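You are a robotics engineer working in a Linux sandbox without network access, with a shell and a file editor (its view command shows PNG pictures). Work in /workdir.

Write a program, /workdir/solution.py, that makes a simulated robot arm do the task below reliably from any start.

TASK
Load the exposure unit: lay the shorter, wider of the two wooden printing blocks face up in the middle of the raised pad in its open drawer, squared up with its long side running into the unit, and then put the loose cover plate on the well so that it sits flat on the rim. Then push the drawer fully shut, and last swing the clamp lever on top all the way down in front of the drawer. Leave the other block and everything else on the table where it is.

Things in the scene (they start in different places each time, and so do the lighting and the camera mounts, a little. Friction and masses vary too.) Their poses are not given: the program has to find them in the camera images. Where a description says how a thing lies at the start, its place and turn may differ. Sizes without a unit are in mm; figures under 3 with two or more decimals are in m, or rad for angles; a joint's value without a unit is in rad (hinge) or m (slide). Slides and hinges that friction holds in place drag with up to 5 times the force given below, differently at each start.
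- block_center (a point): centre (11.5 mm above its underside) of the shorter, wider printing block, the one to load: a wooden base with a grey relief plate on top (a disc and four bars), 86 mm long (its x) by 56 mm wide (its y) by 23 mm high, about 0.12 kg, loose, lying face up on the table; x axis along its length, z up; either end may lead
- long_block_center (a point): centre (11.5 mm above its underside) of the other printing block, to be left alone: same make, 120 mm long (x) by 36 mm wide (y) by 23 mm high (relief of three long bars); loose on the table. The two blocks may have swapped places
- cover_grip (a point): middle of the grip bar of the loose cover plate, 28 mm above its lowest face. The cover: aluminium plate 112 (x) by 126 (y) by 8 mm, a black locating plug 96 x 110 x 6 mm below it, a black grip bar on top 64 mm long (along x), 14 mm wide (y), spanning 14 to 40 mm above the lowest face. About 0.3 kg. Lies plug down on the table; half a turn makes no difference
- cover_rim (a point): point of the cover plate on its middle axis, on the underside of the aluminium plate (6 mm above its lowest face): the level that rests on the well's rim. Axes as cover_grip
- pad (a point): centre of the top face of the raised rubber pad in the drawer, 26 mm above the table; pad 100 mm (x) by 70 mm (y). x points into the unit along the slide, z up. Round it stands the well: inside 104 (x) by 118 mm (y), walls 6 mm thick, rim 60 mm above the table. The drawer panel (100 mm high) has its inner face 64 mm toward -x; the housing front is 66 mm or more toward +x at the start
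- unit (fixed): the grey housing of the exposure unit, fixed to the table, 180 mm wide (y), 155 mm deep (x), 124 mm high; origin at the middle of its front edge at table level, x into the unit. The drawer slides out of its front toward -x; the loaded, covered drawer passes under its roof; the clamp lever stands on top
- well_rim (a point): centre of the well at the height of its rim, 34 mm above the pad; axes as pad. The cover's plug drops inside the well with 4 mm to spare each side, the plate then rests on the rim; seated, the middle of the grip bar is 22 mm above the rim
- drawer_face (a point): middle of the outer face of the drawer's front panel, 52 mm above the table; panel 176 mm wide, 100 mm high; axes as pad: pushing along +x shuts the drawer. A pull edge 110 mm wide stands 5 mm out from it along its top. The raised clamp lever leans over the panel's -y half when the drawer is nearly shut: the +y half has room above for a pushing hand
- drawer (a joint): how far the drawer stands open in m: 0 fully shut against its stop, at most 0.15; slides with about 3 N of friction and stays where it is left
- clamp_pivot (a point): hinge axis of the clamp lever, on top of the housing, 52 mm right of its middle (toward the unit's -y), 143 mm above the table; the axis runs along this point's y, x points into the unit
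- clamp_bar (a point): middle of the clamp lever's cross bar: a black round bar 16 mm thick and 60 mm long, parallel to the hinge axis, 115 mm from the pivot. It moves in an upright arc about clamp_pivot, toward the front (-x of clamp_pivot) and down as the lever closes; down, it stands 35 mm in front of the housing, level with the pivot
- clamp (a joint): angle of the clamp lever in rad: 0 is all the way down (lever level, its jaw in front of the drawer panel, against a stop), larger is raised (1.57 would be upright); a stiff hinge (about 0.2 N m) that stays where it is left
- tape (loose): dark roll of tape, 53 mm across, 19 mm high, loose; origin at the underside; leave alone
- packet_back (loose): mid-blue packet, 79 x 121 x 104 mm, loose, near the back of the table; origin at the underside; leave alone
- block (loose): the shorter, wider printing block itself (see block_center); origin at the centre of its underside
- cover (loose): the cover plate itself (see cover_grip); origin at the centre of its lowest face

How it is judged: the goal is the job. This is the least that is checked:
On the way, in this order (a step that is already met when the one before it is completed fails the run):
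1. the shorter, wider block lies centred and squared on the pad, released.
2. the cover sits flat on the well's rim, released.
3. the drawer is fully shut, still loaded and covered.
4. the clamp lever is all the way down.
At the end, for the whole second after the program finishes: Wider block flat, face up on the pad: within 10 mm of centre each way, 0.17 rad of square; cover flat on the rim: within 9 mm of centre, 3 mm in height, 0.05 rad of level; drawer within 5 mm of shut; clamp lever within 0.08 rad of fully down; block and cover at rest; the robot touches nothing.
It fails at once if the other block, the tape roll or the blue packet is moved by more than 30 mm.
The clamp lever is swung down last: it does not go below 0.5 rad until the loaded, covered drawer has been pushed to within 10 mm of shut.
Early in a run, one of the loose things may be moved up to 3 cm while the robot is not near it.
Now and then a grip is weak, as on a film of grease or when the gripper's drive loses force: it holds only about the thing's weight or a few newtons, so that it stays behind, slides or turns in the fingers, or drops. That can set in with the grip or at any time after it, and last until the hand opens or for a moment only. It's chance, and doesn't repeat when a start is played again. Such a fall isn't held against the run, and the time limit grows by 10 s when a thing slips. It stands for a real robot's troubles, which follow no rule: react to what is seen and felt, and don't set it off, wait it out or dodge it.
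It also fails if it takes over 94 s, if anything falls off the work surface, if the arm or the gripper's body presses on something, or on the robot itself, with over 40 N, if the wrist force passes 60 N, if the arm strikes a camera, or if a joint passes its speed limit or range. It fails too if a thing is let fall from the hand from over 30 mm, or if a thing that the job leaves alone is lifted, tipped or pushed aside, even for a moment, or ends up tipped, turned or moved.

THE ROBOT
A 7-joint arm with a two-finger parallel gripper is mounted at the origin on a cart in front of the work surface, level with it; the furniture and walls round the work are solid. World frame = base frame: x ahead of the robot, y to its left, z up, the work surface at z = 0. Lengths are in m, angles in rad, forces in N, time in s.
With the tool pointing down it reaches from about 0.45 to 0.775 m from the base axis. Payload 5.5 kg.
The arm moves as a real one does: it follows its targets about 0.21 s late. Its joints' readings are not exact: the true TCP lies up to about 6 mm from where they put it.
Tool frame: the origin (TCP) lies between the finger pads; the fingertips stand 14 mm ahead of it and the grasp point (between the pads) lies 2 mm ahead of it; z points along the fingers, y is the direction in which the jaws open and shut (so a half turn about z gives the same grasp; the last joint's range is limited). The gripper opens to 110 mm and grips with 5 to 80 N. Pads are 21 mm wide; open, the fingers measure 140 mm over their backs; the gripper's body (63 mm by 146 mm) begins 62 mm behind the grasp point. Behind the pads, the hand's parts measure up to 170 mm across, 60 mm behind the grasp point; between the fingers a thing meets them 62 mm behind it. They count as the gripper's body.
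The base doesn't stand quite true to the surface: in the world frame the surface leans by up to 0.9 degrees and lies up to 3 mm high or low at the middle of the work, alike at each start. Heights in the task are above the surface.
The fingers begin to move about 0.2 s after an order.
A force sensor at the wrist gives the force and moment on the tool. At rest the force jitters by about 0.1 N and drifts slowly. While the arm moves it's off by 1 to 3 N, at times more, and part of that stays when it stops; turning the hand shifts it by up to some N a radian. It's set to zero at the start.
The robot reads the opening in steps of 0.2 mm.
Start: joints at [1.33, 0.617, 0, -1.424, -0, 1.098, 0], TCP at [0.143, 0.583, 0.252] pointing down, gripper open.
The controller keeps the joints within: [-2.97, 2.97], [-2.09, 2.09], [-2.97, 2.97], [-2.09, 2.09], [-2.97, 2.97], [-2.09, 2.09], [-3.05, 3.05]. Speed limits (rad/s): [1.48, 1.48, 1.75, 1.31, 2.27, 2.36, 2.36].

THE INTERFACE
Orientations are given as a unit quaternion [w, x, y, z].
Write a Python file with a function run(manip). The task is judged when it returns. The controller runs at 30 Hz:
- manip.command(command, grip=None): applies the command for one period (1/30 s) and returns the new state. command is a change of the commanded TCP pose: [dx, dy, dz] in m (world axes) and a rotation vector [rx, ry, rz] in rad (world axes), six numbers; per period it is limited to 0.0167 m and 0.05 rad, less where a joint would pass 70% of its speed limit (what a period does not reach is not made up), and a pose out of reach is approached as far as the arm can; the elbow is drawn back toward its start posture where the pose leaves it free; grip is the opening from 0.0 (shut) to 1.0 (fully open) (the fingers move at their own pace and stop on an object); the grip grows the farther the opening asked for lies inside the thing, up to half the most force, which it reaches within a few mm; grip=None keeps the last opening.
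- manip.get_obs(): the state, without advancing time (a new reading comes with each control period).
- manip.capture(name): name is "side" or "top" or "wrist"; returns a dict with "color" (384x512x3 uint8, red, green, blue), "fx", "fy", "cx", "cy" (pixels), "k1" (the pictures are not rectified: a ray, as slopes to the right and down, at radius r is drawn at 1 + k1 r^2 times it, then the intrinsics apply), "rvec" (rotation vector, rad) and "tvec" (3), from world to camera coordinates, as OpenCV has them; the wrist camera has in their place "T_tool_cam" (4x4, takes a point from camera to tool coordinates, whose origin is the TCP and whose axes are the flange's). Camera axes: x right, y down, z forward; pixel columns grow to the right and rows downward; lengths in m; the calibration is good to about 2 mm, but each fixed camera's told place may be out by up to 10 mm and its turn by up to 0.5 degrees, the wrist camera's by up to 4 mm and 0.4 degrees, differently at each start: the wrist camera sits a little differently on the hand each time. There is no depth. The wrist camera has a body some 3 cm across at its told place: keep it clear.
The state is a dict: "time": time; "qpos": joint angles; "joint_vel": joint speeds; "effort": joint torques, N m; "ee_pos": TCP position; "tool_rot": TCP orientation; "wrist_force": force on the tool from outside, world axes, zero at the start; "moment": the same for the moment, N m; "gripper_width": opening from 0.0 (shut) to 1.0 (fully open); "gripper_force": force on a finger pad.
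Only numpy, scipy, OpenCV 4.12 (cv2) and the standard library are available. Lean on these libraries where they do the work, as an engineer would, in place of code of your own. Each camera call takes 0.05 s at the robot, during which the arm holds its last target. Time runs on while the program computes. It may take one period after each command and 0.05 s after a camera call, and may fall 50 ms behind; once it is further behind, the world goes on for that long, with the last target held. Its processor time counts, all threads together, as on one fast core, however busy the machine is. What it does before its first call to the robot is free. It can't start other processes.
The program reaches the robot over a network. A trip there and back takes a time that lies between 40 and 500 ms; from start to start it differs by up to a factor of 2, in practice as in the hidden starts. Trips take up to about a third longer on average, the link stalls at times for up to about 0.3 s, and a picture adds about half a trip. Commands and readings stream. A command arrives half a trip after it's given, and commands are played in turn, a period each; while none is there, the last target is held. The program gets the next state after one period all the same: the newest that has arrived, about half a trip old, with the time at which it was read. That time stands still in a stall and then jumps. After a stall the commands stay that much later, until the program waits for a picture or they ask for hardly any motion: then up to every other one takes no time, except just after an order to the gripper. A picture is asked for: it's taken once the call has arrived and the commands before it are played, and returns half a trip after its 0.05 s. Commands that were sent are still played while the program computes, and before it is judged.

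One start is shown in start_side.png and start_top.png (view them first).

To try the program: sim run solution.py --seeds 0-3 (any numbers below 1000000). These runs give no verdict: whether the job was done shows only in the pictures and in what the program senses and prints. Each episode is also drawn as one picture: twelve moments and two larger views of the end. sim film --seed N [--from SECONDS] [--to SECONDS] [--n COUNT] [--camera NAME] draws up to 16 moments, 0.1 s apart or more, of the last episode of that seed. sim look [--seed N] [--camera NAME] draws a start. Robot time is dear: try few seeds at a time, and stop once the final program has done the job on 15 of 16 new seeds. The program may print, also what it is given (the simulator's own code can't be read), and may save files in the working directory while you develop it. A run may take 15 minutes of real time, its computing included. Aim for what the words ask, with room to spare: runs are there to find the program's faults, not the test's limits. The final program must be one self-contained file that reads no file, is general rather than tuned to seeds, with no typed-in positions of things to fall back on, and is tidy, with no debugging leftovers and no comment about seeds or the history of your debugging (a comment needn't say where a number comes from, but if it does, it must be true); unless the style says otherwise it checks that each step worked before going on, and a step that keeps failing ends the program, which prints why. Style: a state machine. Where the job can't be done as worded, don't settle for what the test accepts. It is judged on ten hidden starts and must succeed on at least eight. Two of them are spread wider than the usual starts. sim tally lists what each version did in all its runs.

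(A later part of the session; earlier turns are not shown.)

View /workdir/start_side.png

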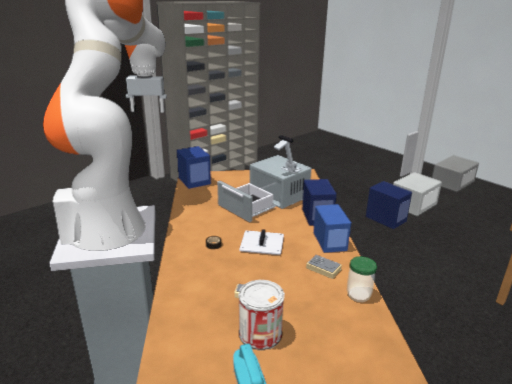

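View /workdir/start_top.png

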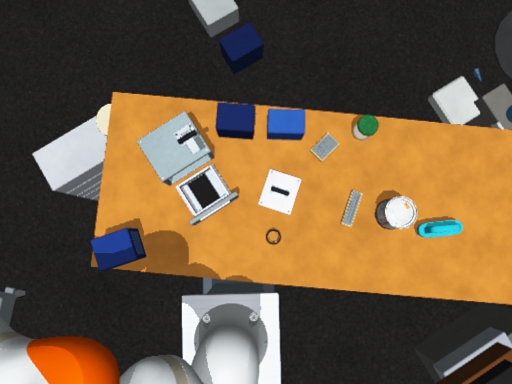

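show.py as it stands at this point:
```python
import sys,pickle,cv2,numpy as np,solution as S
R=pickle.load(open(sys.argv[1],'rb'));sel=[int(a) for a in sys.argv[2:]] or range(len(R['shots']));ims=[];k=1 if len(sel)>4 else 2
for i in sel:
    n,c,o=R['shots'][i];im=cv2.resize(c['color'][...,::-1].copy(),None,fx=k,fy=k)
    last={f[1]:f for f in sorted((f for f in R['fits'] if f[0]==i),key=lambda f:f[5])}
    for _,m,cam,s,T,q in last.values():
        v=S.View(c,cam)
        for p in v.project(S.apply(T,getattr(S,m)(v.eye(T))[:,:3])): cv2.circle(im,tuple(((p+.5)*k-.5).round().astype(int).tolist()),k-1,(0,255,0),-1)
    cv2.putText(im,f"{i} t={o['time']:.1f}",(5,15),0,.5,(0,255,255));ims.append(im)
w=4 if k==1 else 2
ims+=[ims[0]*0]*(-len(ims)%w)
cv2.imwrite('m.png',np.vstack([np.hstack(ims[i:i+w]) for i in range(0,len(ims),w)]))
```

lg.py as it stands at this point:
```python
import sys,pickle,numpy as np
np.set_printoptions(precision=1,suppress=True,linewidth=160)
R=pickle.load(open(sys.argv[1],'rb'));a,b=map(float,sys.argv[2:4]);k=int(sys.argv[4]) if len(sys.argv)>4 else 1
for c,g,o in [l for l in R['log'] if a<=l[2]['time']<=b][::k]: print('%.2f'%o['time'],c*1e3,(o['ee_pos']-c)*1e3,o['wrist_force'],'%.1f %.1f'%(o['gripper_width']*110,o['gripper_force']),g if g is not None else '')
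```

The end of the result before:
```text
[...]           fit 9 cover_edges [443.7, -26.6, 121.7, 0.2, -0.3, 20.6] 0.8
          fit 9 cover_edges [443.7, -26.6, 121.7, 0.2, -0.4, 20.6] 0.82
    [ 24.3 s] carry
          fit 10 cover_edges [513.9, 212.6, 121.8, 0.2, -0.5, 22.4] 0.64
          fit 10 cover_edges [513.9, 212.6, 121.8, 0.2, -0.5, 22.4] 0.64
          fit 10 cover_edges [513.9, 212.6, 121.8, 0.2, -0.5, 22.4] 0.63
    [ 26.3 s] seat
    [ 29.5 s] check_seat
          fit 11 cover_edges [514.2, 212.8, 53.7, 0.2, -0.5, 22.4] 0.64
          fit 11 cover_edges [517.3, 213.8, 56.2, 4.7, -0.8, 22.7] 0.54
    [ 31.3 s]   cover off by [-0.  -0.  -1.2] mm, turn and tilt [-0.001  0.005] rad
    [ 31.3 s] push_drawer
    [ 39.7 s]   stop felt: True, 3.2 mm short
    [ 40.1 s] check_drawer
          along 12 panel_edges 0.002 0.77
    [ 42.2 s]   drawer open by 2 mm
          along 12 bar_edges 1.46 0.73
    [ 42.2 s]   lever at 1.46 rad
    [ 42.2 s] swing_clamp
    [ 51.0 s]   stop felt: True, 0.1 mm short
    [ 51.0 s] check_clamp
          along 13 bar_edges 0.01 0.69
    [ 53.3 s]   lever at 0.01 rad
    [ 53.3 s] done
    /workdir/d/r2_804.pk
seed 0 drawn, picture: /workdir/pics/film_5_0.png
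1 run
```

```bash
cd /workdir; f=d/r2_804.pk; python3 show.py $f 9 10 11 12; python3 lg.py $f 13.9 16 3; echo; python3 lg.py $f 27.5 29.6 3; echo; python3 lg.py $f 34 40 6; echo; python3 lg.py $f 44 51.3 6
```

View /workdir/m.png

View /workdir/pics/film_5_0.png

```text
13.92 [514.6 212.7  57.1] [-0.1 -0.   1.7] [ 0.3 -0.6 -1.5] 55.5 40.0 
14.02 [514.6 212.7  57.1] [-0.1 -0.   0.7] [ 0.6 -0.4 -1.1] 55.5 40.0 
14.11 [514.6 212.7  57.1] [-0.  -0.   0.3] [ 0.6 -0.3 -1.1] 55.5 40.0 
14.22 [514.6 212.7  57.1] [-0.1 -0.   0.1] [ 0.6 -0.5 -1.1] 55.5 40.0 
14.31 [514.6 212.7  56.7] [-0.1 -0.   0.4] [ 0.7 -0.4 -1.2] 55.5 30.7 
14.41 [514.6 212.7  55.5] [-0.  -0.   1.6] [ 0.6 -0.4 -1. ] 55.7 22.0 
14.51 [514.6 212.7  54.3] [-0.   0.   2.4] [ 0.7 -0.3 -0.7] 55.7 22.0 
14.62 [514.6 212.7  53.1] [-0.  -0.   2.8] [ 0.7 -0.6 -1.1] 55.7 22.0 
14.72 [514.6 212.7  51.9] [-0.  -0.1  3. ] [ 0.7 -0.7 -1.2] 55.7 22.0 
14.82 [514.6 212.7  50.7] [-0.  -0.1  3. ] [ 0.6 -0.4 -1. ] 55.7 22.0 
14.92 [514.6 212.7  49.5] [-0.  -0.   3.1] [ 0.9 -0.8 -1.4] 55.7 22.0 
15.01 [514.6 212.7  48.3] [-0.1 -0.   3.2] [ 0.4 -0.6 -1.2] 55.7 22.0 
15.11 [514.6 212.7  47.1] [-0.  -0.   3.3] [ 0.7 -0.3 -1.1] 55.7 22.0 
15.21 [514.6 212.7  46.1] [-0.1 -0.   3.1] [ 0.6 -0.7 -1.1] 55.7 22.0 
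15.32 [514.6 212.7  46.1] [-0.  -0.   1.8] [ 0.7 -0.7 -1.2] 55.7 22.0 
15.42 [514.6 212.7  46.1] [-0.1 -0.   1. ] [-5.  -2.4 17.3] 55.7 22.0 
15.52 [514.6 212.6  49.1] [ 0.2  0.1 -2.1] [-4.9 -2.6 26.6] 55.7 22.0 0.6363636363636365
15.62 [514.6 212.6  49.1] [ 0.3  0.1 -1.9] [ 1.9 -0.4  1.6] 55.7 21.9 
15.72 [514.6 212.6  49.1] [ 0.  -0.  -1.2] [ 1.  -0.4 -1.1] 55.7 22.0 
15.82 [514.6 212.6  49.1] [ 0.  -0.  -0.6] [ 0.8 -0.5  0.2] 65.2 0.0 
15.92 [514.6 212.6  50.4] [ 0.  -0.  -1.6] [ 0.7 -0.4  0. ] 69.4 0.0 

27.50 [514.6 212.8  98.5] [-0.1 -0.   0.1] [ 0.9 -0.2 -3.1] 13.7 40.0 
27.60 [514.6 212.8  98.5] [-0.1 -0.  -0. ] [ 0.8 -0.5 -3.1] 13.9 22.8 
27.70 [514.6 212.8  97.7] [-0.1 -0.1  0.7] [ 0.8 -0.5 -3.1] 13.9 22.7 
27.80 [514.6 212.8  96.5] [-0.1 -0.1  1.8] [ 0.8 -0.2 -2.9] 13.9 22.7 
27.90 [514.6 212.8  95.3] [-0.  -0.1  2.5] [ 0.8 -0.5 -3. ] 13.9 22.7 
28.00 [514.6 212.8  94.1] [-0.1 -0.1  2.8] [ 0.7 -0.4 -3. ] 13.9 22.7 
28.10 [514.6 212.8  92.9] [-0.1 -0.1  2.9] [ 1.  -0.4 -2.9] 13.9 22.7 
28.20 [514.6 212.8  91.7] [-0.1 -0.1  3. ] [ 0.6 -0.4 -3.4] 13.9 22.7 
28.28 [514.6 212.8  90.5] [-0.1 -0.1  3.2] [ 0.4 -0.3 -3. ] 13.9 22.7 
28.40 [514.6 212.8  89.3] [-0.1 -0.1  3.1] [ 0.8 -0.4 -2.9] 13.9 22.7 
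28.42 [514.6 212.8  88.1] [-0.1 -0.1  4.1] [ 0.4 -0.3 -2.7] 13.9 22.7 
28.42 [514.6 212.8  88.1] [-0.1 -0.1  4.1] [ 0.4 -0.3 -2.7] 13.9 22.7 
28.70 [514.6 212.8  88.1] [-0.1 -0.1  1.6] [ 1.  -0.3 -3.1] 13.9 22.7 
28.80 [514.6 212.8  87.5] [-0.1 -0.1  1.8] [ 1.  -0.3 -3. ] 13.9 22.7 
28.90 [514.6 212.8  87.5] [-0.1 -0.   1.3] [ 0.7 -0.5 -3.1] 13.9 22.7 
29.00 [514.5 212.7  88.5] [ 0.1  0.1 -0. ] [-1.3 -1.4 11.1] 13.9 22.7 
29.10 [514.5 212.7  90.5] [ 0.2  0.1 -2.1] [-3.9 -2.5 23.9] 13.9 22.7 
29.20 [514.5 212.7  90.5] [ 0.3  0.1 -1.9] [ 1.9 -0.1 -0.3] 13.9 22.7 
29.30 [514.5 212.7  90.5] [-0.  -0.  -1.4] [ 0.6 -0.5 -3.2] 13.9 22.7 
29.39 [514.5 212.7  90.5] [-0.  -0.  -0.7] [ 0.6 -0.3 -0. ] 21.3 0.0 
29.50 [514.5 212.7  91.8] [ 0.  -0.  -1.6] [ 0.7 -0.1  0.2] 27.2 0.0 
29.60 [514.5 212.7 103.8] [ -0.   -0.  -13.5] [ 0.7 -0.4 -0.1] 27.9 0.0 

34.01 [501.4 251.   89.1] [-23.   -9.2  -0.1] [-6.4  0.2  5.5] 0.4 3.1 
34.21 [518.  257.9  89.1] [-23.   -9.2  -0.1] [-6.9  0.9  3.8] 0.4 3.1 
34.39 [534.7 264.8  89.1] [-24.5  -9.7  -0.2] [-7.5  0.9  3.3] 0.4 3.1 
34.61 [541.6 267.6  89.2] [-15.7  -6.1  -0.1] [-5.7  1.4  2.3] 0.4 2.7 
34.81 [541.6 267.6  89.2] [-7.1 -2.5 -0.1] [-5.7  2.5  2.5] 0.4 2.8 
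35.01 [541.6 267.6  89.2] [-1.9 -0.4 -0.1] [-5.8  1.7  1.7] 0.4 2.7 
35.21 [541.6 267.6  89.2] [-0.8  0.1 -0.1] [-6.4  2.2  1.8] 0.4 2.7 
35.40 [541.8 267.7  89.2] [-0.8  0.1 -0.1] [-6.3  1.7  1.3] 0.4 2.7 
35.60 [541.9 267.8  89.2] [-0.8  0.1 -0.1] [-6.4  1.6  1.4] 0.4 2.7 
35.80 [542.1 267.8  89.2] [-0.7  0.1 -0.1] [-6.3  1.6  1.4] 0.4 2.7 
36.01 [542.3 267.9  89.2] [-0.8  0.  -0.1] [-6.3  1.6  1.6] 0.4 2.7 
36.21 [542.4 268.   89.2] [-0.7  0.1 -0.1] [-6.2  1.3  1.5] 0.4 2.7 
36.40 [542.6 268.   89.2] [-0.7  0.1 -0.1] [-6.1  1.6  1.5] 0.4 2.7 
36.61 [542.8 268.1  89.2] [-0.8  0.1 -0.1] [-6.3  1.6  1.4] 0.4 2.7 
36.81 [542.9 268.2  89.2] [-0.7  0.1 -0.1] [-6.3  1.5  1.6] 0.4 2.7 
37.01 [543.1 268.2  89.2] [-0.8  0.1 -0.1] [-6.   1.8  1.5] 0.4 2.7 
37.21 [543.2 268.3  89.2] [-0.7  0.1 -0.1] [-6.   1.5  1.5] 0.4 2.7 
37.41 [543.4 268.4  89.2] [-0.7  0.1 -0.1] [-6.1  1.7  1.7] 0.4 2.7 
37.61 [543.5 268.4  89.2] [-0.8  0.1 -0.1] [-8.   0.7  3.2] 0.4 3.7 
37.81 [543.5 268.4  89.2] [-0.8  0.1 -0.1] [-9.7  0.1  4.7] 0.4 4.6 
38.01 [543.5 268.4  89.2] [-0.8  0.1 -0.1] [-9.9 -0.1  5. ] 0.4 4.8 
38.21 [543.6 268.4  89.2] [-0.8  0.1 -0.1] [-10.1  -0.2   5.2] 0.4 4.9 
38.40 [543.6 268.4  89.2] [-0.8  0.1 -0.1] [-10.8  -0.6   5.9] 0.4 5.2 
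38.61 [543.6 268.4  89.2] [-0.8  0.1 -0.1] [-10.9  -0.6   6. ] 0.4 5.3 
38.81 [543.6 268.4  89.2] [-0.8  0.1 -0.1] [-11.1  -0.5   6. ] 0.4 5.4 
39.01 [543.6 268.4  89.2] [-0.8  0.1 -0.1] [-11.   -0.7   6.1] 0.4 5.4 
39.21 [543.6 268.4  89.2] [-0.8  0.1 -0.1] [-11.   -0.5   6.1] 0.4 5.4 
39.41 [543.6 268.4  89.2] [-0.8  0.1 -0.1] [-10.9  -0.5   5.9] 0.4 5.4 
39.60 [543.6 268.4  89.2] [-0.8  0.1 -0.1] [-11.   -0.4   6. ] 0.4 5.4 
39.81 [533.5 264.7  89. ] [9.2 3.8 0. ] [-5.8  0.3  3. ] 0.4 2.9 

44.02 [695.9 231.7 258.2] [ 0.  -0.   1.7] [ 1.  -0.5  0.2] 0.4 0.0 
44.23 [682.3 226.1 257.9] [12.9  5.3  0.5] [ 1.8 -0.1  0.2] 0.4 0.0 
44.42 [667.8 220.1 255.3] [19.   7.8  2.8] [0.8 0.5 0.1] 0.4 0.0 
44.62 [653.8 214.4 250.2] [20.4  8.2  6.4] [10.1  1.   3.8] 0.4 4.6 
44.83 [640.7 209.  242.7] [19.6  7.8 10. ] [ 7.6 -0.1  8.6] 0.4 4.6 
45.02 [628.9 204.1 233. ] [18.   7.  13.1] [ 6.  -2.4 12.7] 0.4 4.7 
45.23 [618.7 199.9 221.5] [15.8  6.1 15.8] [ 4.1 -3.9 12.4] 0.4 4.6 
45.42 [610.3 196.4 208.4] [13.7  5.2 18.6] [ 2.9 -4.3 11.6] 0.4 4.6 
45.56 [603.9 193.8 193.9] [13.3  5.  24.4] [ 1.2 -5.9 11.9] 0.4 4.5 
45.83 [599.8 192.1 178.6] [ 8.3  2.9 23.8] [ 3.8 -4.8  9.8] 0.4 4.3 
46.02 [598.6 191.6 171.1] [ 4.9  1.5 19. ] [ 3.4 -5.6  9.1] 0.4 4.4 
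46.23 [598.6 191.6 171.1] [1.8 0.2 6. ] [ 5.8 -4.5  7.9] 0.4 4.2 
46.42 [598.6 191.6 171.1] [ 1.  -0.1  1.6] [ 8.9 -2.8  7.1] 0.4 4.0 
46.62 [598.6 191.6 171.1] [ 0.9 -0.2  0.7] [ 9.5 -3.4  7.5] 0.4 3.9 
46.83 [598.6 191.6 171.1] [ 0.9 -0.2  0.6] [ 9.6 -3.1  7.6] 0.4 3.9 
47.02 [598.6 191.6 171.1] [ 0.9 -0.2  0.6] [ 9.6 -3.   7.6] 0.4 3.9 
47.22 [599.4 191.4 171.3] [0.  0.  0.4] [ 9.3 -3.   7.6] 0.4 4.0 
47.42 [599.4 191.4 170.9] [0.1 0.  0.6] [ 9.4 -3.3  7.8] 0.4 4.0 
47.62 [599.3 191.4 170.4] [-0.   0.   0.6] [ 8.4 -2.9  7.8] 0.4 4.0 
47.83 [599.3 191.4 170. ] [-0.   0.   0.6] [ 8.6 -2.9  7.8] 0.4 4.0 
48.02 [599.2 191.4 169.6] [-0.  -0.   0.6] [ 8.8 -2.9  7.9] 0.4 4.0 
48.22 [599.2 191.4 169.1] [0.  0.  0.6] [ 8.7 -3.2  7.8] 0.4 4.0 
48.42 [599.1 191.4 168.7] [ 0.  -0.   0.6] [ 8.8 -3.3  7.9] 0.4 4.0 
48.62 [599.1 191.4 168.2] [0.  0.  0.6] [ 8.8 -3.6  8. ] 0.4 4.0 
48.83 [599.  191.4 167.8] [ 0.  -0.   0.6] [ 9.  -3.5  8. ] 0.4 4.0 
49.02 [599.  191.4 167.4] [-0.  -0.   0.6] [ 8.4 -3.1  8.1] 0.4 4.0 
49.23 [598.9 191.4 166.9] [-0.1 -0.   0.6] [ 7.9 -3.   8.2] 0.4 4.0 
49.42 [598.9 191.4 166.5] [-0.  -0.   0.6] [ 8.1 -3.4  8.3] 0.4 4.0 
49.62 [598.8 191.4 166.1] [-0.  -0.   0.6] [ 8.4 -3.5  8.2] 0.4 4.0 
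49.83 [598.8 191.4 165.6] [ 0.  -0.   0.6] [ 8.6 -3.7  8.4] 0.4 4.0 
50.02 [598.7 191.4 165.2] [-0.  -0.   0.6] [ 7.8 -3.4  8.4] 0.4 4.0 
50.23 [598.7 191.4 164.8] [-0.1  0.   0.6] [ 7.6 -3.3  8.4] 0.4 4.1 
50.42 [598.6 191.4 164.3] [-0.  -0.   0.6] [ 7.2 -3.5  9.2] 0.4 4.5 
50.62 [598.6 191.4 163.9] [-0.   0.   0.6] [ 7.  -3.4 10. ] 0.4 4.8 
50.73 [598.6 191.4 163.6] [ 0.  -0.   0.8] [ 5.7 -4.1 15. ] 0.4 7.3 
51.02 [598.6 191.4 170.3] [ 0.  -0.  -6.1] [ 3.3 -5.2 23.6] 0.4 11.7 
51.23 [598.6 191.4 213.6] [ -1.    0.1 -45.5] [ 1.2 -0.1 -1.6] 0.4 0.0
```

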